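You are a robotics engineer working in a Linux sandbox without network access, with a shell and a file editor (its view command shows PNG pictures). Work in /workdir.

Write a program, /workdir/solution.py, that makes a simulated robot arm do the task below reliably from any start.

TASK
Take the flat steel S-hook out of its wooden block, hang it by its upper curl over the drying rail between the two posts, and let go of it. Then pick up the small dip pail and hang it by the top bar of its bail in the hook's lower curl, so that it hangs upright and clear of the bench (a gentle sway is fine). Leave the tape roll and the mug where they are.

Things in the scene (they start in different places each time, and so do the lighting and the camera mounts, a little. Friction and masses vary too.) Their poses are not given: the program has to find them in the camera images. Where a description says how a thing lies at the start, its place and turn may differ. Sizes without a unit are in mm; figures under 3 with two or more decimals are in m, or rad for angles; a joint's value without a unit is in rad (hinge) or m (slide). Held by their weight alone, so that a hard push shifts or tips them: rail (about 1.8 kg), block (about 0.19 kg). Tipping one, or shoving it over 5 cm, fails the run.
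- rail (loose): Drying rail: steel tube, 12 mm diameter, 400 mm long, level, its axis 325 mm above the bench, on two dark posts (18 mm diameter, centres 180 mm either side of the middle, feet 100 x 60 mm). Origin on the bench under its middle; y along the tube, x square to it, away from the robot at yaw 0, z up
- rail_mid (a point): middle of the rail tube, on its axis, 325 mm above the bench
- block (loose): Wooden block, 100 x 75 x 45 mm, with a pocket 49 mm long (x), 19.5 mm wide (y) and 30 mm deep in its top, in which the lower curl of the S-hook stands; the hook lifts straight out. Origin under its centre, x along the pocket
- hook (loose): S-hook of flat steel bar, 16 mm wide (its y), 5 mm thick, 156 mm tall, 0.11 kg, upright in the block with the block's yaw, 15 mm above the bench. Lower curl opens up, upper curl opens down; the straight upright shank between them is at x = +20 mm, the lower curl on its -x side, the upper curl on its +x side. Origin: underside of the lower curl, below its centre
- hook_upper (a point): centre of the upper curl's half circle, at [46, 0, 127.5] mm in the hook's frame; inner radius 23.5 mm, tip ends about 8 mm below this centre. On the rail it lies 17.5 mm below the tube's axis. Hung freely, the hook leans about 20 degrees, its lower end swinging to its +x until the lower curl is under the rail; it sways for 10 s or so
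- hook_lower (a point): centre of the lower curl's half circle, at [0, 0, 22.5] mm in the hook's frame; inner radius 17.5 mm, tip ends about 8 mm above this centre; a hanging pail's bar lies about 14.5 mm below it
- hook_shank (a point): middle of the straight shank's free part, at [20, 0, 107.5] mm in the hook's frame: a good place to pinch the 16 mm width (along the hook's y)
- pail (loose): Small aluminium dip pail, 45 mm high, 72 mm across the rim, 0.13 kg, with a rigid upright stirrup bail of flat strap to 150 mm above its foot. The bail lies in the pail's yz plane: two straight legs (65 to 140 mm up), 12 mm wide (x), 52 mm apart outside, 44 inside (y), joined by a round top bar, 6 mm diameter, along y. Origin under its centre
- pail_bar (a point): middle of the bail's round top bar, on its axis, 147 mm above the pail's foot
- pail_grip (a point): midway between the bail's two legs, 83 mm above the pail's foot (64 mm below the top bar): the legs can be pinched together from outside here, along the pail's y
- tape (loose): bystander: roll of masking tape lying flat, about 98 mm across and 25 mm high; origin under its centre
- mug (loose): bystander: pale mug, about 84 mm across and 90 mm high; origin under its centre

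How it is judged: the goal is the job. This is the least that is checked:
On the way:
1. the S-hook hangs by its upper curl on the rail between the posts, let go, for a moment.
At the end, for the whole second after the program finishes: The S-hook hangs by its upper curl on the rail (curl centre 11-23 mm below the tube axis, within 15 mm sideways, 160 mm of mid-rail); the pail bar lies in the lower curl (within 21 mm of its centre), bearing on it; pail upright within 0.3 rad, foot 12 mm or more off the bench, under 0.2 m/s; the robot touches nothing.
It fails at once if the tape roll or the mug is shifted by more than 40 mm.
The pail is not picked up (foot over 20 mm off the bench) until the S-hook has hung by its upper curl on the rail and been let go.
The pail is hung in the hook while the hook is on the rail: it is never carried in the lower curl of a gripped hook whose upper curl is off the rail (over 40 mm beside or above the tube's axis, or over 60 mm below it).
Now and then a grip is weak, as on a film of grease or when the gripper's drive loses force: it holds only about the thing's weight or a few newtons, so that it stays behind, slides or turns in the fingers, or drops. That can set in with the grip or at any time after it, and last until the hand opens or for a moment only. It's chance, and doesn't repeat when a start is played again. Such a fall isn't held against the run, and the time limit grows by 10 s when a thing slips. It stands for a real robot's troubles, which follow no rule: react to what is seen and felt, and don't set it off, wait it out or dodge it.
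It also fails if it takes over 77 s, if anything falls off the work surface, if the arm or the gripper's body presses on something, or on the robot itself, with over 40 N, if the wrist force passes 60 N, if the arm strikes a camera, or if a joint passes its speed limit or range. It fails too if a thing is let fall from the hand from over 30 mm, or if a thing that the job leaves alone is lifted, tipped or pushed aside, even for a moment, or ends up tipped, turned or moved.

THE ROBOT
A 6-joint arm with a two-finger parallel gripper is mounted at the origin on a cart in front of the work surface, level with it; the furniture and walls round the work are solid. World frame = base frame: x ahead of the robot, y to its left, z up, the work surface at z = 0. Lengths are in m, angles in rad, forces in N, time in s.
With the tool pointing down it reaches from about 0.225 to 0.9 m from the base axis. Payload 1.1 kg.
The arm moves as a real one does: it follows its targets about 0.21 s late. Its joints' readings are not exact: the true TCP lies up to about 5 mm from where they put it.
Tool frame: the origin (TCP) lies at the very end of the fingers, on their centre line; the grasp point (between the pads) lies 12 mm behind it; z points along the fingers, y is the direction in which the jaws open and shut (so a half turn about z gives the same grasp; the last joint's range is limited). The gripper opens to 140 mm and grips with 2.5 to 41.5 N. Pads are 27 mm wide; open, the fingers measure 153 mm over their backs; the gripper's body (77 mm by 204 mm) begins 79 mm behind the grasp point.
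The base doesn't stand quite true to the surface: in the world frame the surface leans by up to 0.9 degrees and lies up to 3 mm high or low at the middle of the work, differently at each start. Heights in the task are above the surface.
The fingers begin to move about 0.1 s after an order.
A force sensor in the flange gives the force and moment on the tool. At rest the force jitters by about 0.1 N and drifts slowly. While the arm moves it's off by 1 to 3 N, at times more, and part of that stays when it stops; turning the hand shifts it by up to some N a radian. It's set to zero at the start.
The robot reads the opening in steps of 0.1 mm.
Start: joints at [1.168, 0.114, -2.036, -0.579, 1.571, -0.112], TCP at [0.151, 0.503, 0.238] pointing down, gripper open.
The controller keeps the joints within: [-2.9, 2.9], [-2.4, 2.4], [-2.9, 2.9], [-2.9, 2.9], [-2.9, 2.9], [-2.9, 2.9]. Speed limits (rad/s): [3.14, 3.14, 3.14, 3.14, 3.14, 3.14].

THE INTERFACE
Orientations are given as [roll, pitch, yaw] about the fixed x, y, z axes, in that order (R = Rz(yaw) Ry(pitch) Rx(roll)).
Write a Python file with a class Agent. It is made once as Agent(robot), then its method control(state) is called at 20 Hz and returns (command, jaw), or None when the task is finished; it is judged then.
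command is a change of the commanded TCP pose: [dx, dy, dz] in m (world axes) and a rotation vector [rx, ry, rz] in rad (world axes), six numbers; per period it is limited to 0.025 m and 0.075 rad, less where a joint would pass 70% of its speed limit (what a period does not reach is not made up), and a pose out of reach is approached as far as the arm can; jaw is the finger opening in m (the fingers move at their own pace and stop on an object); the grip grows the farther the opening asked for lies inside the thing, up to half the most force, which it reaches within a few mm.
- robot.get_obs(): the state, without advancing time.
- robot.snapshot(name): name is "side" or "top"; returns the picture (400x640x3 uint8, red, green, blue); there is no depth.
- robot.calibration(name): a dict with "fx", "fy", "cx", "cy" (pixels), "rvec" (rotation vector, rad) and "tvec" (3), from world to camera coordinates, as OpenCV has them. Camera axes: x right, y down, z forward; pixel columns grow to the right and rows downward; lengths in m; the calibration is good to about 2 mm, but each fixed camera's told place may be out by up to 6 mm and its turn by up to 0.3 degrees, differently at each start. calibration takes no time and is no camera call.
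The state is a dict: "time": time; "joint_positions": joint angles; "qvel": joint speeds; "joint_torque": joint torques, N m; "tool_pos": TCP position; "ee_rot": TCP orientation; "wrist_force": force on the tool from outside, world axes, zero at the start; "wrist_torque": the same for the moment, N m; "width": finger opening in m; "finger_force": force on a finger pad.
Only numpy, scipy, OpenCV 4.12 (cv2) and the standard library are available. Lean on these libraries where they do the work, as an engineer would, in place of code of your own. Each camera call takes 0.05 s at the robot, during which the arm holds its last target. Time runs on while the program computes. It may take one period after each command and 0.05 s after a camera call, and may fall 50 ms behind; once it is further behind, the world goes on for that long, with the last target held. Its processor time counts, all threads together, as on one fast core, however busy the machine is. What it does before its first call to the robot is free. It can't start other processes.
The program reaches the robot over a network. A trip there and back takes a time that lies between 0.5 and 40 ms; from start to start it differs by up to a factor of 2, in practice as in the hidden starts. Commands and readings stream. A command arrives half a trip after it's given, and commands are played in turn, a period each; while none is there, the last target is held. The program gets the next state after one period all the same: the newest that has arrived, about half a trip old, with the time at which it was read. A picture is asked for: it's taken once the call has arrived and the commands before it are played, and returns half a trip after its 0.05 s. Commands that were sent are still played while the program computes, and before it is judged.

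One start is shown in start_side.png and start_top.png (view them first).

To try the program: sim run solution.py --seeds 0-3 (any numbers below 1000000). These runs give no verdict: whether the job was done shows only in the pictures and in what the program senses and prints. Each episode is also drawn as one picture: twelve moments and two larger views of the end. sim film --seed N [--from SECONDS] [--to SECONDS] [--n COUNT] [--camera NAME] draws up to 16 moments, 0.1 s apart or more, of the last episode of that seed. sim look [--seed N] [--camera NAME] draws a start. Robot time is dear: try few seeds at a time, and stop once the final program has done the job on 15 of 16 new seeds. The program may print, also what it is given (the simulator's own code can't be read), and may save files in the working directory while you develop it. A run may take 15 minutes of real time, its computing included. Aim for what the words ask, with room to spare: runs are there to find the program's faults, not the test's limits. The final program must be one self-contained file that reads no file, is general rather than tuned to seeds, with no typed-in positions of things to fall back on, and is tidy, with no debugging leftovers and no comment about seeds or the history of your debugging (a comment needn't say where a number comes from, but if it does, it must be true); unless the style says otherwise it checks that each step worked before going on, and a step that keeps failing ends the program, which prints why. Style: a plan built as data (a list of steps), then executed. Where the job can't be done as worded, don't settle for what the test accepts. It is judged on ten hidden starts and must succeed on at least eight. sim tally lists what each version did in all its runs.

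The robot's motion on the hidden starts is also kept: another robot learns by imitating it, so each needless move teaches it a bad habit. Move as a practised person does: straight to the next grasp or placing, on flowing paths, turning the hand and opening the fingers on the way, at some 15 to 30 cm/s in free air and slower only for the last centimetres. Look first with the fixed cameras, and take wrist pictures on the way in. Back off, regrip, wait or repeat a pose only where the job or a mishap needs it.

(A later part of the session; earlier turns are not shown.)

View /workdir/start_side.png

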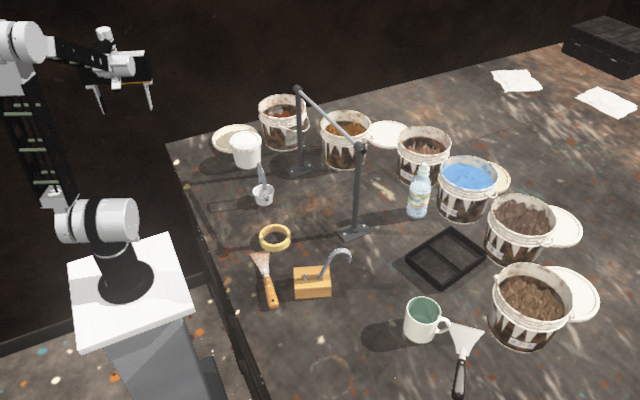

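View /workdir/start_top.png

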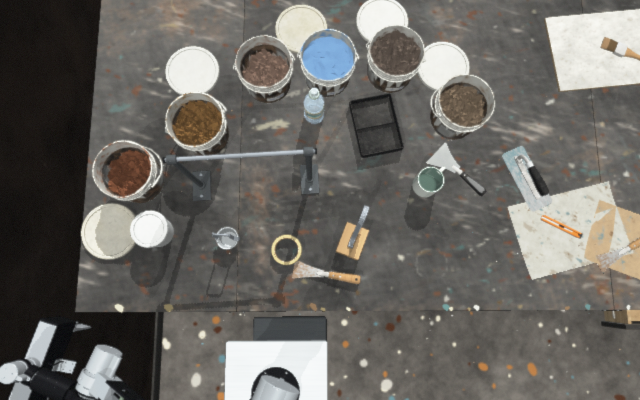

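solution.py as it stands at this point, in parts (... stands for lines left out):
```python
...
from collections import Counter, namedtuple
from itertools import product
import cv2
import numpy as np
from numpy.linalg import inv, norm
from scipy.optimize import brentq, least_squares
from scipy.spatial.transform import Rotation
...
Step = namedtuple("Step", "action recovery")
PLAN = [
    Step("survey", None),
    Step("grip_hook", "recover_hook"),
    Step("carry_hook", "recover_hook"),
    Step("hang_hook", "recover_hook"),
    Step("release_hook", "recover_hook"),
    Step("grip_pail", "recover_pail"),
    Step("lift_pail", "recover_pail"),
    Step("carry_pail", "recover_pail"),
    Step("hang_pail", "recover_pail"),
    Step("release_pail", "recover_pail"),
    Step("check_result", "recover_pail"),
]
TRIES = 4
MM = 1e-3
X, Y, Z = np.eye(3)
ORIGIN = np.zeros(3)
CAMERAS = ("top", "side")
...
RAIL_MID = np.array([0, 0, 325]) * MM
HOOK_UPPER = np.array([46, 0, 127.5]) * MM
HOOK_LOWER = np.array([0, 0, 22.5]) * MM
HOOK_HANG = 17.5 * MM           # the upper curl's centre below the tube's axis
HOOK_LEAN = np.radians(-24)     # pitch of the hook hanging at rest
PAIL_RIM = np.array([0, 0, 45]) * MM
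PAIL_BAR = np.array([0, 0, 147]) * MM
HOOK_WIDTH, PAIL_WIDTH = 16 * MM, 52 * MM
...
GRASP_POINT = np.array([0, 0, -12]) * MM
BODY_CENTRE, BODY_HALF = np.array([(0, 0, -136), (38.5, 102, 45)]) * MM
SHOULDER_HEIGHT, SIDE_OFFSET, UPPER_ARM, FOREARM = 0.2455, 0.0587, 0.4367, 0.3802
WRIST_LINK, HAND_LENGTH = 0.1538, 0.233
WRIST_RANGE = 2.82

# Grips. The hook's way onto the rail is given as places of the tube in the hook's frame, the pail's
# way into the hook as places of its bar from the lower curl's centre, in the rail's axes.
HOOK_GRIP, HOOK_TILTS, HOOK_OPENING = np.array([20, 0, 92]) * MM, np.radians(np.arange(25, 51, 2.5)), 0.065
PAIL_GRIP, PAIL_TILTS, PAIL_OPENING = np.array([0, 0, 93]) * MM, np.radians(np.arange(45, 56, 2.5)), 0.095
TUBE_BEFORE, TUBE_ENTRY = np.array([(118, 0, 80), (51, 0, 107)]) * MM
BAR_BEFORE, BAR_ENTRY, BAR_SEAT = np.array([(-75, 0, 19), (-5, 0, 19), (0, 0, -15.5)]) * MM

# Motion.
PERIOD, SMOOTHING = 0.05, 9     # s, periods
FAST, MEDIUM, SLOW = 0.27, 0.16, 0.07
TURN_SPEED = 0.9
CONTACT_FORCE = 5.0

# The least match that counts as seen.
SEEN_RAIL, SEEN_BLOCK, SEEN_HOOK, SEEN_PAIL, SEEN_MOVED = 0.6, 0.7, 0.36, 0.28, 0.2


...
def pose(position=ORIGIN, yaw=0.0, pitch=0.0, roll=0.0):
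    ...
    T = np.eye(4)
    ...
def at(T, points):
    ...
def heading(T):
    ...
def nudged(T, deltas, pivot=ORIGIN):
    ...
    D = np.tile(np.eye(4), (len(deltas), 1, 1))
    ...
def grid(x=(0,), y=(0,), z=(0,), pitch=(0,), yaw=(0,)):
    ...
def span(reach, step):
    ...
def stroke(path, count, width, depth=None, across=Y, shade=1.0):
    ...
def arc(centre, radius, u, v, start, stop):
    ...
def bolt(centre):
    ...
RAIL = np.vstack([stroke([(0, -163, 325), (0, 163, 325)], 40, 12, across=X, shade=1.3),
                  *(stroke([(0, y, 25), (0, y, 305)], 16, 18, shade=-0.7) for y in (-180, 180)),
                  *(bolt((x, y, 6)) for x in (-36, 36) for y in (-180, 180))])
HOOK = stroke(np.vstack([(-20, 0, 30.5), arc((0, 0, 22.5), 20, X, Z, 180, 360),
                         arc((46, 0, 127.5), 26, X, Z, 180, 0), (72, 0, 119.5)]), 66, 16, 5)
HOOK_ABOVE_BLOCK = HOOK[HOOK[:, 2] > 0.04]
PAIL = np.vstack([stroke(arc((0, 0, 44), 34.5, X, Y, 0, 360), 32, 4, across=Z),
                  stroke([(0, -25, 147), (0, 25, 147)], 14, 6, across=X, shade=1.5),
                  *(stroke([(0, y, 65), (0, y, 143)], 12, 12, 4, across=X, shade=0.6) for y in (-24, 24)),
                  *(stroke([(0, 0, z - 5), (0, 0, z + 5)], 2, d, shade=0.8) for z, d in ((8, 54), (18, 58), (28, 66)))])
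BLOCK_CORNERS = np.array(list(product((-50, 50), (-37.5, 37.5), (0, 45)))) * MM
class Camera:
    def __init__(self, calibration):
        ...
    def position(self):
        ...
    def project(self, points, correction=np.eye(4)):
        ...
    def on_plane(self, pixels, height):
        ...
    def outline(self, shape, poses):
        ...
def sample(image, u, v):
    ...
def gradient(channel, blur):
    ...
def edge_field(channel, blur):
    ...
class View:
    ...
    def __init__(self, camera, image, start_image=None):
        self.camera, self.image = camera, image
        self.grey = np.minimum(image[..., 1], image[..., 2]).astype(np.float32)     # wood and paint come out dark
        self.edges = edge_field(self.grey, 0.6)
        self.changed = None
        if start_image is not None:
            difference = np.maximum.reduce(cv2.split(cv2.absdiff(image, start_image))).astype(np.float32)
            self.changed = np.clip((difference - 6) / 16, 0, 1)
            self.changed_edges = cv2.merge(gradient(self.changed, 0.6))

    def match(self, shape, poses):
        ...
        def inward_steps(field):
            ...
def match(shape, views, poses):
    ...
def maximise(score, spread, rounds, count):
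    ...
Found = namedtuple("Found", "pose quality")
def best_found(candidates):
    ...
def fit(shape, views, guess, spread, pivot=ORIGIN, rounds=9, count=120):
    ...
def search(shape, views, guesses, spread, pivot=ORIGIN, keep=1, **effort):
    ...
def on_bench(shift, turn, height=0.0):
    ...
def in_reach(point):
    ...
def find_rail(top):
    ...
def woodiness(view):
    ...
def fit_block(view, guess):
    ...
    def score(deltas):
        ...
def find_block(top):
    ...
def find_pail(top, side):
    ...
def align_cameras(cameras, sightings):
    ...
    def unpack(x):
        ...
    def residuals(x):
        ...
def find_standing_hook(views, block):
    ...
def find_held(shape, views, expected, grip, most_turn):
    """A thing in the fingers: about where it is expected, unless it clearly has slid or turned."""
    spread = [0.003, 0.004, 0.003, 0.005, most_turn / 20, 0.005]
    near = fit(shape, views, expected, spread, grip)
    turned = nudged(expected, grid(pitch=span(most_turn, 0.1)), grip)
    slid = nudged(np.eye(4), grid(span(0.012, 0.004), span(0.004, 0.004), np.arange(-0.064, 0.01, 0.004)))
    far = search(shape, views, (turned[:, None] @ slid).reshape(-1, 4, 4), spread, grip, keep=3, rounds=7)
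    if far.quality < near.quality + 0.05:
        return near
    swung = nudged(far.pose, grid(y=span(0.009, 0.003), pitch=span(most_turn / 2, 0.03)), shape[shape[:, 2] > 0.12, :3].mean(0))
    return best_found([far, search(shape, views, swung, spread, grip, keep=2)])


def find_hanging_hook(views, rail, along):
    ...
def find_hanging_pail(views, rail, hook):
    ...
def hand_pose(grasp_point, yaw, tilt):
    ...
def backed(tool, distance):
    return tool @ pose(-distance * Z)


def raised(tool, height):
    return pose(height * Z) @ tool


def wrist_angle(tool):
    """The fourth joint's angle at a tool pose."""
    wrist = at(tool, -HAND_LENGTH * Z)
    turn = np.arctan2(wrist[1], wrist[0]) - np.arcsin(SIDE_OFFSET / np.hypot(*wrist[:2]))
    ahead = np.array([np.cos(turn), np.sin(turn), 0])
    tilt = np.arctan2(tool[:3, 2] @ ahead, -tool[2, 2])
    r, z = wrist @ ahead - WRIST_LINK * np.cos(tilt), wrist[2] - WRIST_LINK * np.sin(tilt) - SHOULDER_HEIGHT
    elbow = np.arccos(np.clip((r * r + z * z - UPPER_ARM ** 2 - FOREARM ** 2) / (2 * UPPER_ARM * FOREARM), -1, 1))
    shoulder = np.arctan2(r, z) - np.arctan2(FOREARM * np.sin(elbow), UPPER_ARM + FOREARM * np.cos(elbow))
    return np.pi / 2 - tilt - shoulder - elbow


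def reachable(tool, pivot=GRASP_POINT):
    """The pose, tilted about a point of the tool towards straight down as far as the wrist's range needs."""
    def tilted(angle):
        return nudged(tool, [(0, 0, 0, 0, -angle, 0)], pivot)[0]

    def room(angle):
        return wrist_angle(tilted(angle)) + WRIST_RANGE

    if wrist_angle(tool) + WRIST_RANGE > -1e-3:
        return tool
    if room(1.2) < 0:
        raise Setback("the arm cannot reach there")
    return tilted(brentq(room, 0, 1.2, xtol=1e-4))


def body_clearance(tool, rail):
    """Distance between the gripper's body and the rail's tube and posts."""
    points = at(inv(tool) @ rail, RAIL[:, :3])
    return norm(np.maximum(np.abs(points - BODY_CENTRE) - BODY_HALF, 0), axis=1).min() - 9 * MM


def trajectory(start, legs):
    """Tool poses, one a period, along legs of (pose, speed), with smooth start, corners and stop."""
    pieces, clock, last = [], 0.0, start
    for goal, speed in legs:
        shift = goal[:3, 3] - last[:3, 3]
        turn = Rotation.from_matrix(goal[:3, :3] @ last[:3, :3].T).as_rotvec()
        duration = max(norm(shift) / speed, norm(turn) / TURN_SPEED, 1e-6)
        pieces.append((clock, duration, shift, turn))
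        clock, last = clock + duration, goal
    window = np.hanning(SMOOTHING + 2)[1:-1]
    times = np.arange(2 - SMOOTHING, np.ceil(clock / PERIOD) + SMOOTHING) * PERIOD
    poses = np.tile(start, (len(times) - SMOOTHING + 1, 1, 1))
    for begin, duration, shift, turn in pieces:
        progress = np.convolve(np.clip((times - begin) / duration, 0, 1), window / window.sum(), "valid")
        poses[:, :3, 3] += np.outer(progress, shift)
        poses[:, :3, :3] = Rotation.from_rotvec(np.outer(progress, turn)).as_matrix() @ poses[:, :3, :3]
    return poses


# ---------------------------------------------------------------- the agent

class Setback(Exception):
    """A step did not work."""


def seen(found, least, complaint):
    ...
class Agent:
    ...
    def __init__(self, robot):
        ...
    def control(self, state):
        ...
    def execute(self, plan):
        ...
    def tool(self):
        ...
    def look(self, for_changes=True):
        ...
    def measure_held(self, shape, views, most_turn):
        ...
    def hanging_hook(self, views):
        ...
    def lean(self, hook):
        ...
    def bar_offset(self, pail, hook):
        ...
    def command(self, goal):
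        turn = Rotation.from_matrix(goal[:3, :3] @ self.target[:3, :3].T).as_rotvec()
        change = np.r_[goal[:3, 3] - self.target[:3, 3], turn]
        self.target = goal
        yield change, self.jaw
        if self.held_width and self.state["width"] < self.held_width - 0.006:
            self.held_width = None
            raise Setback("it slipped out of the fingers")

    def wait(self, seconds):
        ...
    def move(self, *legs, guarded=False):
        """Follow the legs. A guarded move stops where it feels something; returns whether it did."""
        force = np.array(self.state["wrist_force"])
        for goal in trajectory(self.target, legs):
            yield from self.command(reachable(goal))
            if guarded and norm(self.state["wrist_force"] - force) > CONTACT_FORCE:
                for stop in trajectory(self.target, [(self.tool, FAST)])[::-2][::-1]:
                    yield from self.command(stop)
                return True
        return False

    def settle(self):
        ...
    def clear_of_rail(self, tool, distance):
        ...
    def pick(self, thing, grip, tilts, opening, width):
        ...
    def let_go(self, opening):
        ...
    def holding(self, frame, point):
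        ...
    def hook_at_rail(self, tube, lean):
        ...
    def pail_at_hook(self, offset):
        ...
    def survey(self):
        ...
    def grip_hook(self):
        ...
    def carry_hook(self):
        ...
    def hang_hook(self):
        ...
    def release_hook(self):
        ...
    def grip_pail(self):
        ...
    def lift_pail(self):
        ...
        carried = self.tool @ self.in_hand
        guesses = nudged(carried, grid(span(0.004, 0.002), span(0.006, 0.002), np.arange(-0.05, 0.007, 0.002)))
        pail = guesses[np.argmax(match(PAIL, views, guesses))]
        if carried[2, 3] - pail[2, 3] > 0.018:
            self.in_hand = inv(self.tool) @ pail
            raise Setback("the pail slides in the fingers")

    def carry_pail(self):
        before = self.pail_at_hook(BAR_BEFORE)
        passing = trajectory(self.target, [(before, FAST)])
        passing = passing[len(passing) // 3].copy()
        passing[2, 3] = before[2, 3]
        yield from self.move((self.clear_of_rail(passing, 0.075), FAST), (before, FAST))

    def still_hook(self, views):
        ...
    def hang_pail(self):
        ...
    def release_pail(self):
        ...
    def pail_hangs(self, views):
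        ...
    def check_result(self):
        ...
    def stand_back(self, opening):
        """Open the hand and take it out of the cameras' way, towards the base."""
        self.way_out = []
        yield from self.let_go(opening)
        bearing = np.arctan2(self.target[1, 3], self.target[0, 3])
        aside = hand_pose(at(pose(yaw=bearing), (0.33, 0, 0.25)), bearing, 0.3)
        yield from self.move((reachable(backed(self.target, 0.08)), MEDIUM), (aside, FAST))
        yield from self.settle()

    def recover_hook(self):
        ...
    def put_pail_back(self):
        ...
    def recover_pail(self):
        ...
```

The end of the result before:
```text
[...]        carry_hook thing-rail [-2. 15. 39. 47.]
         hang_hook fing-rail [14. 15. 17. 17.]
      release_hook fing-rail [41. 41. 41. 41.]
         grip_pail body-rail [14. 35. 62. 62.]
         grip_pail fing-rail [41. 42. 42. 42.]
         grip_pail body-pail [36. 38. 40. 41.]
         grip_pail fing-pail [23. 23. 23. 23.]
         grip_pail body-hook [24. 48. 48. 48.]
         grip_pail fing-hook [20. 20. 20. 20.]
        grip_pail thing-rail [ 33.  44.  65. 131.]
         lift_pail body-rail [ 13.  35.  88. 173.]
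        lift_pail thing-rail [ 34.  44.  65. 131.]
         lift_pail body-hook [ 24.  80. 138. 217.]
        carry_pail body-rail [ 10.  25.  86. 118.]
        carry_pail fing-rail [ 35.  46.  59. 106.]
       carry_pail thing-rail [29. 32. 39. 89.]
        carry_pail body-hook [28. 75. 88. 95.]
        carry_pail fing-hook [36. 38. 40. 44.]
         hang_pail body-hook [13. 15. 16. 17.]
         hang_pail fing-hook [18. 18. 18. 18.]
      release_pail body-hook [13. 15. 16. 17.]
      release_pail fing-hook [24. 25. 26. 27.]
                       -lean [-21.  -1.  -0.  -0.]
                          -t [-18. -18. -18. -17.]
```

```bash
cd /workdir; cat > tamper.py <<'E'

Logged=Agent
class Agent(Logged):
    n=0
    def tamper(s,c):
        fr=s.commands.gi_yieldfrom; step=fr.gi_code.co_name if fr else ''
        st,a,b,jaw=MODE
        if step==st or s.n: s.n+=1
        if a<=s.n<b and s.n and c[1]==0: return c[0],jaw
        return c
E
mk(){ (cat solution.py devtail.py; echo "MODE=$2"; cat tamper.py) > t$1.py; }
mk A "('carry_hook',1,15,0.0175)"; mk B "('lift_pail',1,22,0.0535)"; mk C "('carry_pail',12,22,0.056)"; mk D "('carry_hook',24,25,0.0175)"
for v in A B C D; do echo "== $v"; sim run t$v.py --seeds 21-21 | grep -v -e printed; done
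```

```text
== A
seed 21: ran (26.22 s, 0.41 s of it while the program computed)
  peaks (forces smoothed over 0.04 s; joint_speed as a share of its limit): {'wrist_N': 2.74, 'joint_speed': 0.43}
    0.2 standing_hook q0.54 
    6.2 s, carry_hook: it slipped out of the fingers
    8.5 hanging_hook q-0.60 curl [ -2.8  -5.3 -18.1] lean -11.0
    8.6 standing_hook q0.56 
    13.7 held q0.82 [ 1.5  6.2 -1.5] 0.5 curl [-83.    6.4  14.1] lean -23.6
    15.4 held q0.55 [-0.1  1.1  0.1] -0.7 curl [ -0.4   1.8 -16.7] lean -24.8
    15.9 hanging_hook q0.61 curl [  0.2   1.2 -18.6] lean -26.2
    21.8 hanging_hook q0.77 curl [  0.2   1.5 -19.3] lean -25.5
    21.8 held q0.57 [-0.4  2.9 -3.2] 1.0 bar [-74.2   4.7  17.8]
    23.5 held q0.37 [ 1.6  1.2 -1. ] 0.4 bar [  1.7   1.9 -15. ]
    23.5 hanging_hook q0.64 curl [  0.3   1.7 -18.9] lean -25.1
    24.9 hanging_hook q0.64 curl [  0.2   2.1 -21.1] lean -25.8
    24.9 hanging_pail q0.46 bar [ -0.7   0.6 -16.6] tilt 0.7
    Done at 24.9 s: the pail hangs in the hook on the rail.
    /workdir/data/s8244.pkl weak samples 2
seed 21 drawn, picture: /workdir/pics/film_56_21.png
1 run
== B
seed 21: ran (26.47 s, 0.42 s of it while the program computed)
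  peaks (forces smoothed over 0.04 s; joint_speed as a share of its limit): {'wrist_N': 2.0, 'joint_speed': 0.68}
    0.2 standing_hook q0.54 
    7.7 held q0.83 [ 4.4  5.7 -3.9] 1.4 curl [-79.2   5.8  12.6] lean -22.7
    9.4 held q0.64 [-0.3  1.9 -1.5] -0.8 curl [  0.1   2.6 -18.2] lean -24.9
    9.9 hanging_hook q0.70 curl [  0.1   1.2 -18.4] lean -26.0
    14.1 s, lift_pail: the pail slides in the fingers
    17.0 hanging_hook q0.79 curl [  0.2   1.8 -19.3] lean -25.6
    17.0 hanging_pail q-0.52 bar [ -4.9   7.3 -16.5] tilt 12.5
    22.0 hanging_hook q0.80 curl [  0.3   1.8 -19.2] lean -25.6
    22.0 held q0.60 [ 0.8 -2.4 -3. ] 1.0 bar [-86.2 -14.   28.8]
    23.8 held q0.49 [ 0.2 -0.8 -0.4] 0.7 bar [  1.5  -3.  -15. ]
    23.8 hanging_hook q0.67 curl [  0.4   2.4 -19.4] lean -25.4
    25.1 hanging_hook q0.67 curl [  0.2   2.3 -19.5] lean -25.0
    25.1 hanging_pail q0.53 bar [  0.8  -8.3 -16.6] tilt 1.1
    Done at 25.2 s: the pail hangs in the hook on the rail.
    /workdir/data/s8244.pkl weak samples 24
seed 21 drawn, picture: /workdir/pics/film_57_21.png
1 run
== C
seed 21: ran (19.33 s, 0.33 s of it while the program computed)
  peaks (forces smoothed over 0.04 s; joint_speed as a share of its limit): {'wrist_N': 2.18, 'joint_speed': 0.67}
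    0.2 standing_hook q0.54 
    7.7 held q0.88 [2.4 5.5 0.3] 1.5 curl [-82.7   5.6  15.6] lean -22.6
    9.4 held q0.56 [1.4 1.4 0.5] 0.8 curl [  1.2   2.1 -16.6] lean -23.3
    9.9 hanging_hook q0.61 curl [  0.6   1.6 -18.2] lean -25.2
    15.3 s, carry_pail: it slipped out of the fingers
    17.9 hanging_hook q0.79 curl [  0.8   1.9 -18.9] lean -24.7
    17.9 hanging_pail q-0.48 bar [ -0.1   6.9 -17.3] tilt 14.1
    Stopped: the pail is neither upright on the bench nor in the hook; one on its side cannot be taken up
    /workdir/data/s8244.pkl weak samples 8
seed 21 drawn, picture: /workdir/pics/film_58_21.png
1 run
== D
seed 21: ran (20.27 s, 0.44 s of it while the program computed)
  peaks (forces smoothed over 0.04 s; joint_speed as a share of its limit): {'wrist_N': 2.24, 'joint_speed': 0.43}
    0.2 standing_hook q0.54 
    7.7 held q0.84 [  4.1   5.3 -12.7] 2.4 curl [-75.7   5.2   3.8] lean -21.7
    9.4 held q0.56 [ 0.9  1.7 -1.6] 0.5 curl [  1.5   2.4 -18.4] lean -23.6
    9.9 hanging_hook q0.63 curl [  1.   1. -18.] lean -24.1
    15.8 hanging_hook q0.78 curl [  0.8   1.8 -19.1] lean -24.8
    15.8 held q0.60 [-0.2  2.8 -2.7] 1.1 bar [-76.5   3.5  18.4]
    17.5 held q0.34 [ 1.6  1.2 -1.1] 0.1 bar [  1.7   1.9 -15.3]
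    17.5 hanging_hook q0.66 curl [  0.8   2.  -19. ] lean -24.6
    18.9 hanging_hook q0.64 curl [  0.7   2.1 -19.2] lean -24.4
    18.9 hanging_pail q0.44 bar [  1.    0.4 -18.1] tilt 0.7
    Done at 19.0 s: the pail hangs in the hook on the rail.
    /workdir/data/s8244.pkl weak samples 1
seed 21 drawn, picture: /workdir/pics/film_59_21.png
1 run
```

View /workdir/pics/film_58_21.png

View /workdir/pics/film_57_21.png

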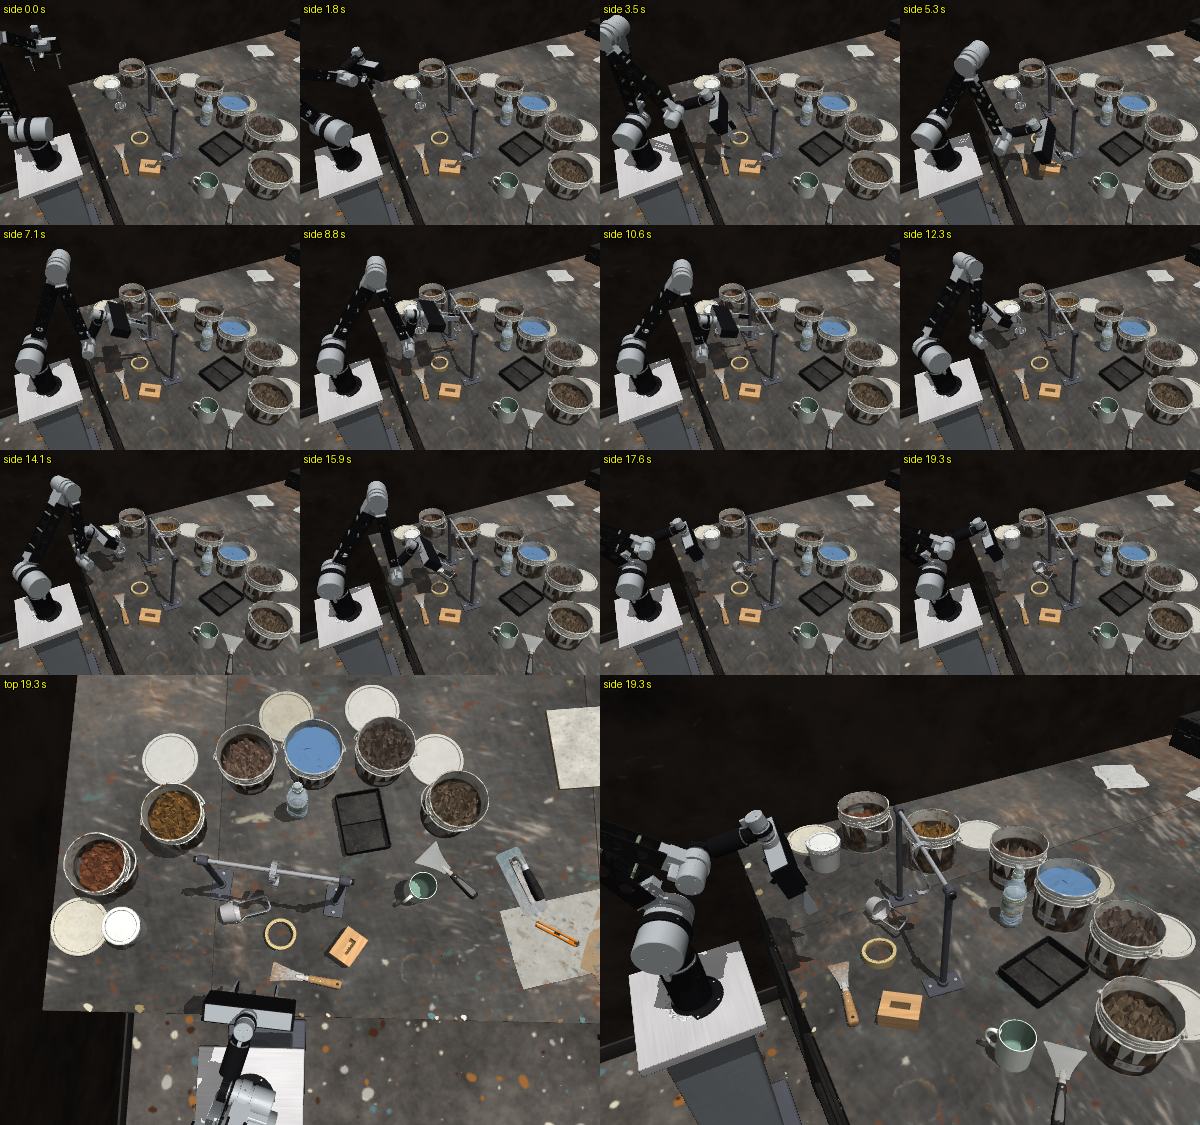

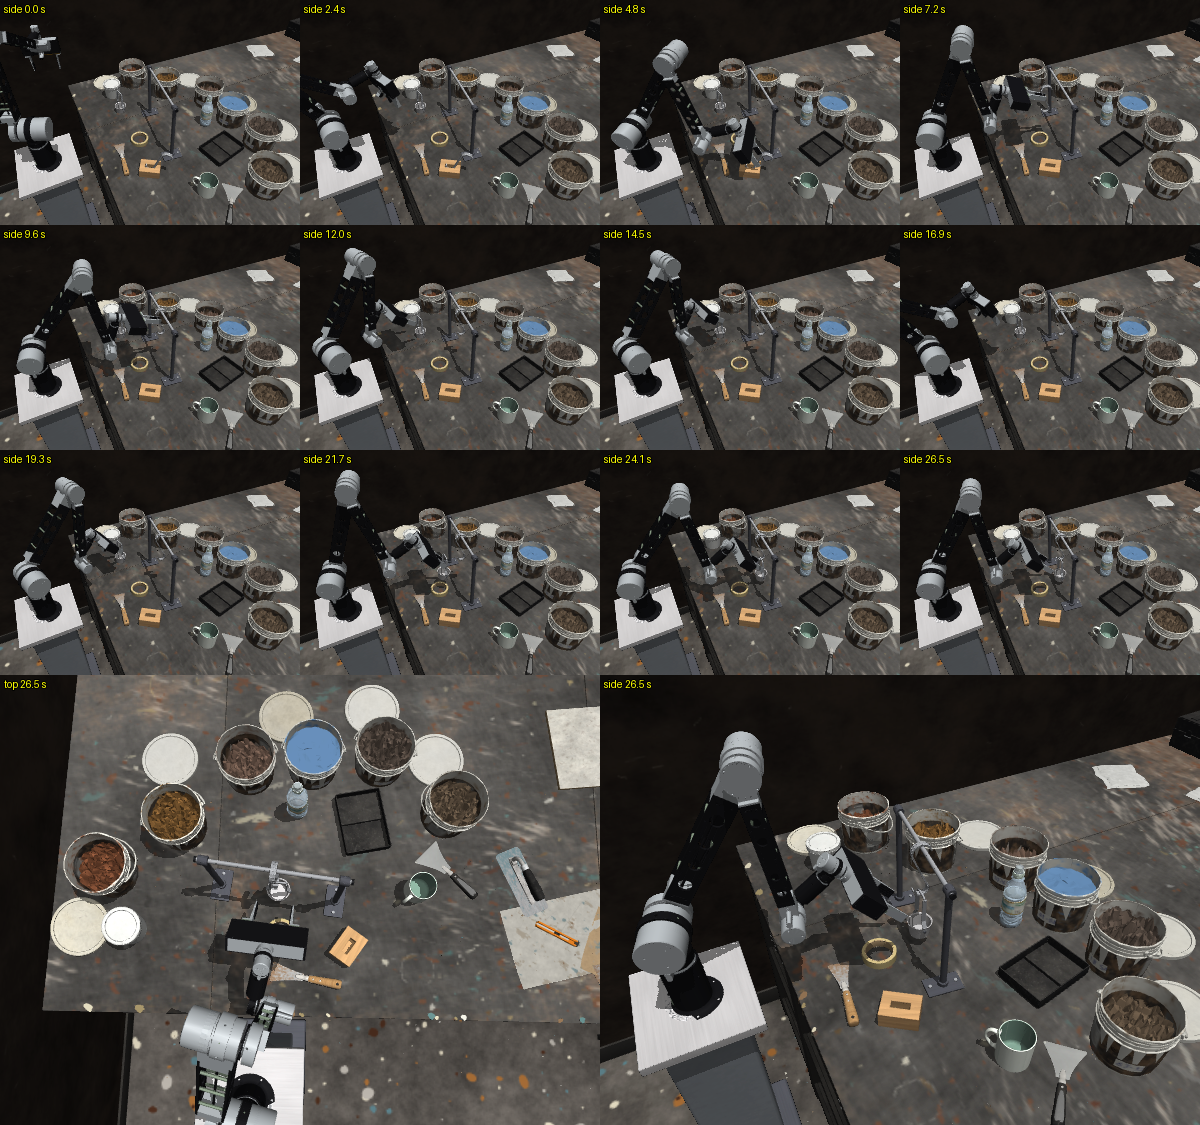

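```bash
cd /workdir; python3 - <<'E'
def rep(s,a,b):
    assert s.count(a)==1,a
    return s.replace(a,b)
s=open('solution.py').read()
s=rep(s,'''def wrist_angle(tool):
    """The fourth joint's angle at a tool pose."""''','''def arm_angles(tool):
    """The angles of the first four joints at a tool pose."""''')
s=rep(s,"    return np.pi / 2 - tilt - shoulder - elbow\n","    return np.array([turn, shoulder, -elbow, np.pi / 2 - tilt - shoulder - elbow])\n")
s=rep(s,"wrist_angle(tilted(angle))","arm_angles(tilted(angle))[3]")
s=rep(s,"wrist_angle(tool) + WRIST","arm_angles(tool)[3] + WRIST")
s=rep(s,"TURN_SPEED = 0.9","TURN_SPEED, JOINT_SPEED = 0.9, 1.5")
a=s.index("def trajectory");b=s.index("# ---------------------------------------------------------------- the agent")
s=s[:a]+'''def advanced(poses, shift, turn, progress):
    """Poses moved by these shares of a shift and a turn, both in world axes."""
    moved = np.broadcast_to(poses, (len(progress), 4, 4)).copy()
    moved[:, :3, 3] += np.outer(progress, shift)
    moved[:, :3, :3] = Rotation.from_rotvec(np.outer(progress, turn)).as_matrix() @ moved[:, :3, :3]
    return moved


def difference(start, goal):
    """The shift and the turn, in world axes, from one pose to another."""
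    return goal[:3, 3] - start[:3, 3], Rotation.from_matrix(goal[:3, :3] @ start[:3, :3].T).as_rotvec()


def trajectory(start, legs):
    """Tool poses, one a period, along legs of (pose, speed), with smooth start, corners and stop."""
    pieces, clock, last = [], 0.0, start
    for goal, speed in legs:
        shift, turn = difference(last, goal)
        angles = [arm_angles(T) for T in advanced(last, shift, turn, np.linspace(0, 1, 11))]
        steepest = 10 * np.abs(np.diff(angles, axis=0)).max()
        duration = max(norm(shift) / speed, norm(turn) / TURN_SPEED, steepest / JOINT_SPEED, 1e-6)
        pieces.append((clock, duration, shift, turn))
        clock, last = clock + duration, goal
    window = np.hanning(SMOOTHING + 2)[1:-1]
    times = np.arange(2 - SMOOTHING, np.ceil(clock / PERIOD) + SMOOTHING) * PERIOD
    poses = start
    for begin, duration, shift, turn in pieces:
        progress = np.convolve(np.clip((times - begin) / duration, 0, 1), window / window.sum(), "valid")
        poses = advanced(poses, shift, turn, progress)
    return poses


'''+s[b:]
s=rep(s,'''        turn = Rotation.from_matrix(goal[:3, :3] @ self.target[:3, :3].T).as_rotvec()
        change = np.r_[goal[:3, 3] - self.target[:3, 3], turn]
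''','''        change = np.concatenate(difference(self.target, goal))
''')
s=rep(s,'''            difference = np.maximum.reduce(cv2.split(cv2.absdiff(image, start_image))).astype(np.float32)
            self.changed = np.clip((difference - 6) / 16, 0, 1)''','''            change = np.maximum.reduce(cv2.split(cv2.absdiff(image, start_image))).astype(np.float32)
            self.changed = np.clip((change - 6) / 16, 0, 1)''')
s=rep(s,'''                for stop in trajectory(self.target, [(self.tool, FAST)])[::-2][::-1]:
                    yield from self.command(stop)
''','''                for stop in advanced(self.target, *difference(self.target, self.tool), (0.5, 1)):
                    yield from self.command(stop)
''')
s=rep(s,'''        passing = trajectory(self.target, [(before, FAST)])
        passing = passing[len(passing) // 3].copy()
''','''        passing, = advanced(self.target, *difference(self.target, before), [0.3])
''')
s=rep(s,'''    def carry_pail(self):
''','''    def carry_pail(self):
        """Straight to the hook, with a bend only if a post is near the way."""
''')
s=rep(s,"(0.33, 0, 0.25)), bearing, 0.3)","(0.36, 0, 0.27)), bearing, 0.3)")
open('solution.py','w').write(s)
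E
cat > tamper.py <<'E'

Logged=Agent
class Agent(Logged):
    n=0
    def tamper(s,c):
        fr=s.commands.gi_yieldfrom; step=fr.gi_code.co_name if fr else ''
        st,a,b,jaw=MODE
        if step==st or s.n: s.n+=1
        if s.n and c[1]>0: s.n=9999
        if a<=s.n<b and s.n and c[1]==0: return c[0],jaw
        return c
E
mk(){ (cat solution.py devtail.py; echo "MODE=$2"; cat tamper.py) > t$1.py; }
mk A "('carry_hook',1,999,0.0158)"; mk B "('carry_hook',24,26,0.0172)"; mk C "('carry_pail',22,24,0.0532)"
for v in A B C; do echo "== $v"; sim run t$v.py --seeds 22-22 | grep -v -e printed; cp data/s4219.pkl data/s$v.pkl; done
```

```text
== A
seed 22: ran (20.76 s, 0.42 s of it while the program computed)
  peaks (forces smoothed over 0.04 s; joint_speed as a share of its limit): {'wrist_N': 2.46, 'joint_speed': 0.35}
    0.2 standing_hook q0.81 
    8.1 held q0.94 [3.5 2.2 0.5] 1.5 curl [-81.6   2.2  16.2] lean -22.6
    9.8 held q0.73 [ 0.   2.5 -1.6] -0.4 curl [  0.6   3.2 -18.4] lean -24.5
    10.3 hanging_hook q0.78 curl [  1.    2.8 -19.3] lean -26.7
    16.4 hanging_hook q0.95 curl [  1.5   3.  -20. ] lean -26.0
    16.4 held q0.57 [ 2.1  2.2 -0.7] 0.9 bar [-72.2   4.1  19.9]
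    18.0 held q0.37 [ 1.1  1.6 -1.3] 0.0 bar [  1.2   2.2 -15.4]
    18.0 hanging_hook q0.80 curl [  1.6   3.4 -20.1] lean -26.2
    19.4 hanging_hook q0.77 curl [  1.    3.3 -20.2] lean -25.3
    19.4 hanging_pail q0.45 bar [  0.8  -1.6 -16.3] tilt 0.1
    Done at 19.4 s: the pail hangs in the hook on the rail.
    /workdir/data/s4219.pkl weak samples 78
seed 22 drawn, picture: /workdir/pics/film_60_22.png
1 run
== B
seed 22: ran (10.91 s, 0.19 s of it while the program computed)
  peaks (forces smoothed over 0.04 s; joint_speed as a share of its limit): {'wrist_N': 1.89, 'joint_speed': 0.45}
    0.2 standing_hook q0.81 
    7.0 s, carry_hook: it slipped out of the fingers
    9.4 hanging_hook q-0.65 curl [ -1.1  -7.2 -19.2] lean -11.9
    9.6 standing_hook q0.11 
    Stopped: the hook is neither in the block nor on the rail; one lying on the bench cannot be taken up
    /workdir/data/s4219.pkl weak samples 1
seed 22 drawn, picture: /workdir/pics/film_61_22.png
1 run
== C
seed 22: ran (32.34 s, 0.58 s of it while the program computed)
  peaks (forces smoothed over 0.04 s; joint_speed as a share of its limit): {'wrist_N': 2.53, 'joint_speed': 0.47}
    0.2 standing_hook q0.81 
    8.2 held q0.95 [3.2 2.2 0.6] 1.3 curl [-82.    2.2  16.4] lean -22.8
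    9.8 held q0.73 [ 0.1  2.5 -1.6] -0.4 curl [  0.6   3.2 -18.3] lean -24.5
    10.4 hanging_hook q0.77 curl [  1.7   3.  -19.7] lean -26.2
    16.4 hanging_hook q0.93 curl [  0.8   3.  -19.8] lean -26.0
    16.4 held q0.56 [  1.4   0.9 -39.1] 0.1 bar [-72.8   3.  -19.3]
    16.4 s, hang_pail: the pail has slid in the fingers
    22.0 hanging_hook q0.84 curl [  0.5   3.1 -19.8] lean -26.1
    22.0 hanging_pail q-0.25 bar [ -7.5 -16.  -14.3] tilt 13.7
    28.0 hanging_hook q0.94 curl [  1.    3.  -19.9] lean -26.0
    28.0 held q0.60 [ 1.7  2.3 -0.8] 0.8 bar [-73.8   4.3  19. ]
    29.6 held q0.36 [ 1.5  1.2 -2. ] -0.1 bar [  1.6   1.8 -16.2]
    29.6 hanging_hook q0.80 curl [  1.    3.4 -19.8] lean -26.2
    31.0 hanging_hook q0.75 curl [  1.1   3.2 -20.1] lean -25.1
    31.0 hanging_pail q0.46 bar [  1.1  -1.2 -17.3] tilt 0.1
    Done at 31.0 s: the pail hangs in the hook on the rail.
    /workdir/data/s4219.pkl weak samples 3
seed 22 drawn, picture: /workdir/pics/film_62_22.png
1 run
```

```bash
cd /workdir; sed -i 's/np.array(\[20, 0, 92\]) \* MM/np.array([23, 0, 81]) * MM/; s/np.arange(-0.064, 0.01, 0.004)/np.arange(-0.072, 0.01, 0.004)/' solution.py
mk(){ (cat solution.py devtail.py; echo "MODE=$2"; cat tamper.py) > t$1.py; }
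mk B "('carry_hook',24,26,0.0172)"
(cat solution.py devtail.py; cat <<'E'
Logged=Agent
class Agent(Logged):
    def grip_hook(s):
        yield from super().grip_hook()
        s.in_hand=nudged(s.in_hand,[(0,0,0,0,-.6,0)],HOOK_GRIP)[0]
E
) > tA.py
for v in A B; do echo "== $v"; sim run t$v.py --seeds 22-22 | grep -v -e printed; cp data/s4219.pkl data/s$v.pkl; done;  OMP_NUM_THREADS=1 python3 mc.py | grep hook
```

```text
== A
seed 22: stopped at 46.33 s: the program stopped with an error, or used up its computing time (46.33 s, 0.46 s of it while the program computed)
  peaks (forces smoothed over 0.04 s; joint_speed as a share of its limit): {'wrist_N': 2.33, 'joint_speed': 0.47}
    Traceback (most recent call last):
      File "/workdir/tA.py", line 870, in control
        pickle.dump((s.log,s.pics),open(fn,'wb'))
        ~~~~~~~~~~~^^^^^^^^^^^^^^^^^^^^^^^^^^^^^^
    OSError: [Errno 27] File too large
    0.2 standing_hook q0.81 
    8.0 held q0.82 [30.2  2.4 -1.3] 34.4 curl [-56.    1.9   4.1] lean 10.4
    10.4 held q0.69 [1.1 0.3 2. ] 0.2 curl [  1.1   1.  -15. ] lean -1.0
    10.9 hanging_hook q0.81 curl [  7.5   3.  -17.6] lean -29.4
    17.0 hanging_hook q0.97 curl [ -0.1   3.2 -19.1] lean -22.1
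    17.1 hanging_hook q0.91 curl [  4.2   3.7 -20.4] lean -36.2
    17.3 hanging_hook q0.83 curl [  2.2   3.5 -19.9] lean -30.1
    17.5 hanging_hook q0.98 curl [ -3.1   2.4 -18.4] lean -15.9
    17.6 hanging_hook q0.95 curl [ -0.9   2.7 -18.6] lean -20.6
    17.8 hanging_hook q0.88 curl [  4.    3.7 -20.5] lean -35.3
    18.0 hanging_hook q0.85 curl [  2.7   3.6 -20.1] lean -31.4
    18.1 hanging_hook q0.96 curl [ -2.9   2.5 -18.6] lean -16.3
    18.3 hanging_hook q0.95 curl [ -0.8   3.  -18.9] lean -20.7
    18.5 hanging_hook q0.91 curl [  4.2   3.9 -20.6] lean -35.6
    18.7 hanging_hook q0.84 curl [  2.4   3.5 -20.5] lean -30.0
    18.8 hanging_hook q0.97 curl [ -2.9   2.2 -18.3] lean -15.9
    19.0 hanging_hook q0.96 curl [ -0.6   3.2 -18.9] lean -21.7
    19.2 hanging_hook q0.88 curl [  4.1   3.8 -20.6] lean -35.3
    19.3 hanging_hook q0.85 curl [  2.4   3.6 -20.1] lean -30.4
    19.5 hanging_hook q0.94 curl [ -2.6   2.8 -18.8] lean -16.7
    19.7 hanging_hook q0.94 curl [ -1.    2.9 -18.7] lean -20.6
    19.9 hanging_hook q0.89 curl [  3.5   3.6 -20.3] lean -34.5
    20.0 hanging_hook q0.82 curl [  2.3   3.6 -20. ] lean -31.1
    20.2 hanging_hook q0.92 curl [ -2.6   2.4 -18.1] lean -16.9
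    20.4 hanging_hook q0.95 curl [ -0.7   3.2 -19.2] lean -21.5
    20.6 hanging_hook q0.89 curl [  3.9   3.8 -20.5] lean -35.1
    20.7 hanging_hook q0.89 curl [  2.3   3.5 -20.3] lean -29.4
    20.9 hanging_hook q0.95 curl [ -2.8   2.4 -18.4] lean -16.7
    21.1 hanging_hook q0.95 curl [ -0.7   3.2 -18.8] lean -21.6
    21.2 hanging_hook q0.87 curl [  3.7   3.7 -20.4] lean -34.4
    21.4 hanging_hook q0.85 curl [  2.5   3.6 -20. ] lean -30.4
    21.6 hanging_hook q0.89 curl [ -2.5   2.5 -18.3] lean -17.7
    21.7 hanging_hook q0.95 curl [ -0.9   3.1 -18.9] lean -20.6
    21.9 hanging_hook q0.90 curl [  3.4   3.6 -20. ] lean -33.8
    22.1 hanging_hook q0.86 curl [  2.4   3.5 -19.8] lean -30.2
    22.2 hanging_hook q0.91 curl [ -2.4   2.6 -18.3] lean -17.3
    22.4 hanging_hook q0.96 curl [ -0.5   3.1 -18.9] lean -21.8
    22.6 hanging_hook q0.86 curl [  3.8   3.7 -20.3] lean -34.3
    22.8 hanging_hook q0.88 curl [  2.    3.5 -20.2] lean -29.8
    22.9 hanging_hook q0.89 curl [ -2.5   2.8 -18.5] lean -17.8
    23.1 hanging_hook q0.95 curl [ -0.8   3.1 -19. ] lean -21.6
    23.3 hanging_hook q0.88 curl [  3.2   3.4 -19.9] lean -33.4
    23.4 hanging_hook q0.86 curl [  2.4   3.6 -19.9] lean -30.4
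    23.6 hanging_hook q0.91 curl [ -2.    3.  -18.8] lean -18.8
    23.8 hanging_hook q0.95 curl [ -0.9   3.1 -19. ] lean -21.0
    23.9 hanging_hook q0.89 curl [  2.8   3.5 -20.2] lean -33.5
    24.1 hanging_hook q0.90 curl [  2.    3.6 -20.2] lean -30.0
    24.3 hanging_hook q0.88 curl [ -2.3   2.4 -18.6] lean -18.0
    24.5 hanging_hook q0.95 curl [ -0.1   3.  -19. ] lean -22.1
    24.6 hanging_hook q0.87 curl [  3.2   3.5 -20.1] lean -33.4
    24.8 hanging_hook q0.90 curl [  2.1   3.5 -20.1] lean -29.8
    25.0 hanging_hook q0.91 curl [ -2.2   2.4 -18.4] lean -18.7
    25.1 hanging_hook q0.94 curl [ -0.9   3.1 -19.1] lean -21.6
    25.3 hanging_hook q0.89 curl [  2.6   3.5 -20.1] lean -32.9
    25.5 hanging_hook q0.90 curl [  2.1   3.5 -20.1] lean -30.7
    25.6 hanging_hook q0.91 curl [ -1.6   2.9 -18.7] lean -19.3
    25.8 hanging_hook q0.94 curl [ -0.9   3.1 -18.8] lean -21.6
    26.0 hanging_hook q0.88 curl [  2.6   3.5 -20.1] lean -33.0
    26.2 hanging_hook q0.91 curl [  1.9   3.5 -20.3] lean -29.7
    26.3 hanging_hook q0.91 curl [ -2.1   2.5 -18.4] lean -18.7
    26.5 hanging_hook q0.95 curl [ -0.2   2.9 -18.7] lean -22.0
    26.7 hanging_hook q0.89 curl [  2.6   3.4 -20. ] lean -33.0
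    26.8 hanging_hook q0.91 curl [  2.1   3.6 -20.2] lean -29.7
    27.0 hanging_hook q0.91 curl [ -1.7   2.8 -18.4] lean -19.6
    27.2 hanging_hook q0.94 curl [ -0.7   3.  -18.9] lean -21.5
    27.4 hanging_hook q0.89 curl [  2.1   3.1 -19.5] lean -31.9
    27.5 hanging_hook q0.91 curl [  1.8   3.5 -20.3] lean -30.4
    27.7 hanging_hook q0.91 curl [ -1.7   2.8 -18.5] lean -19.8
    27.9 hanging_hook q0.95 curl [ -0.3   3.  -18.8] lean -22.0
    28.1 hanging_hook q0.88 curl [  2.2   3.5 -20. ] lean -32.7
    28.2 hanging_hook q0.90 curl [  2.9   3.5 -20.3] lean -28.5
    28.4 hanging_hook q0.91 curl [ -1.5   2.7 -18.5] lean -19.4
    28.6 hanging_hook q0.95 curl [ -0.5   2.1 -18.1] lean -21.9
    28.7 hanging_hook q0.91 curl [  2.4   3.4 -19.9] lean -32.0
    28.9 hanging_hook q0.89 curl [  2.1   3.4 -20. ] lean -29.6
    29.1 hanging_hook q0.93 curl [ -1.1   2.8 -18.6] lean -20.0
    29.2 hanging_hook q0.94 curl [ -1.    2.2 -18.1] lean -21.4
    29.4 hanging_hook q0.92 curl [  2.1   3.1 -19.3] lean -31.3
    29.6 hanging_hook q0.90 curl [  2.4   3.5 -20.3] lean -29.4
    29.8 hanging_hook q0.93 curl [ -1.2   2.5 -18.6] lean -19.9
    29.9 hanging_hook q0.94 curl [ -0.7   2.  -18.3] lean -22.4
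    30.1 hanging_hook q0.89 curl [  2.4   3.4 -19.8] lean -31.9
    30.3 hanging_hook q0.90 curl [  3.    3.5 -20.3] lean -28.5
    30.4 hanging_hook q0.93 curl [ -1.2   2.4 -18.4] lean -20.0
    30.6 hanging_hook q0.95 curl [ -0.5   2.2 -18.2] lean -22.0
    30.8 hanging_hook q0.91 curl [  2.2   3.1 -19.4] lean -31.0
    30.9 hanging_hook q0.89 curl [  2.6   3.5 -20. ] lean -29.1
    31.1 hanging_hook q0.95 curl [ -0.8   2.8 -18.9] lean -20.6
    31.1 s, hang_pail: the hook does not stop swaying
    36.7 hanging_hook q0.84 curl [ -0.9   2.1 -18.4] lean -21.6
    36.7 hanging_pail q-0.37 bar [  0.2 -15.2 -16. ] tilt 12.2
    42.5 hanging_hook q0.96 curl [  1.2   3.1 -19.7] lean -26.9
    42.7 hanging_hook q0.95 curl [  0.2   3.  -19.1] lean -22.9
    42.9 hanging_hook q0.92 curl [  0.8   3.1 -19.7] lean -24.7
    43.0 hanging_hook q0.95 curl [  1.7   3.1 -19.8] lean -28.1
    43.2 hanging_hook q0.96 curl [  1.4   3.2 -19.7] lean -26.8
    43.2 held q0.56 [ 2.4  3.3 -0.6] 0.6 bar [-85.1   2.9  20.5]
    44.9 held q0.40 [ 1.3  1.5 -2.1] 0.2 bar [  1.4   2.2 -16.1]
    44.9 hanging_hook q0.78 curl [  0.8   3.5 -19.4] lean -24.3
    46.3 hanging_hook q0.80 curl [  1.2   3.5 -19.8] lean -26.6
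    46.3 hanging_pail q0.47 bar [ -2.8  -0.4 -17. ] tilt 0.8
    Done at 46.3 s: the pail hangs in the hook on the rail.
    /workdir/data/s4219.pkl weak samples 2
seed 22 drawn, picture: /workdir/pics/film_63_22.png
1 run
== B
seed 22: ran (21.09 s, 0.46 s of it while the program computed)
  peaks (forces smoothed over 0.04 s; joint_speed as a share of its limit): {'wrist_N': 2.84, 'joint_speed': 0.35}
    0.2 standing_hook q0.81 
    8.1 held q0.92 [  7.    1.7 -49.4] 1.3 curl [-58.2   1.7 -27.8] lean -22.8
    10.2 held q0.81 [ 1.1  0.7 -0.3] 1.0 curl [  1.4   1.4 -17.5] lean -23.1
    10.7 hanging_hook q0.88 curl [  2.2   1.9 -19.2] lean -25.1
    16.7 hanging_hook q0.96 curl [  1.2   2.2 -19.4] lean -25.2
    16.7 held q0.59 [ 2.3  4.5 -1.1] 0.7 bar [-72.2   6.3  18.8]
    18.4 held q0.36 [ 1.   1.2 -1.3] -0.1 bar [  1.1   1.8 -15.5]
    18.4 hanging_hook q0.82 curl [  1.7   3.1 -19.8] lean -25.3
    19.7 hanging_hook q0.80 curl [  1.9   3.2 -19.8] lean -24.8
    19.7 hanging_pail q0.52 bar [ -0.2  -1.4 -17.6] tilt 0.1
    Done at 19.8 s: the pail hangs in the hook on the rail.
    /workdir/data/s4219.pkl weak samples 2
seed 22 drawn, picture: /workdir/pics/film_64_22.png
1 run
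         grip_hook body-rail [ 13.  22.  44. 119.]
         grip_hook fing-rail [ 42.  55.  77. 136.]
         grip_hook fing-hook [24. 24. 24. 24.]
         grip_hook body-hook [38. 38. 38. 38.]
        grip_hook thing-rail [ -2.  34.  72. 152.]
        carry_hook body-rail [ 11.  21.  40. 105.]
        carry_hook fing-rail [31. 54. 71. 71.]
       carry_hook thing-rail [-2. 15. 39. 47.]
         hang_hook fing-rail [19. 21. 23. 23.]
         grip_pail body-hook [24. 39. 39. 39.]
         grip_pail fing-hook [20. 20. 20. 20.]
         lift_pail body-hook [ 24.  80. 138. 217.]
        carry_pail body-hook [28. 75. 88. 95.]
        carry_pail fing-hook [36. 38. 40. 44.]
         hang_pail body-hook [13. 15. 16. 17.]
         hang_pail fing-hook [18. 18. 18. 18.]
      release_pail body-hook [13. 15. 16. 17.]
      release_pail fing-hook [24. 25. 26. 27.]
```

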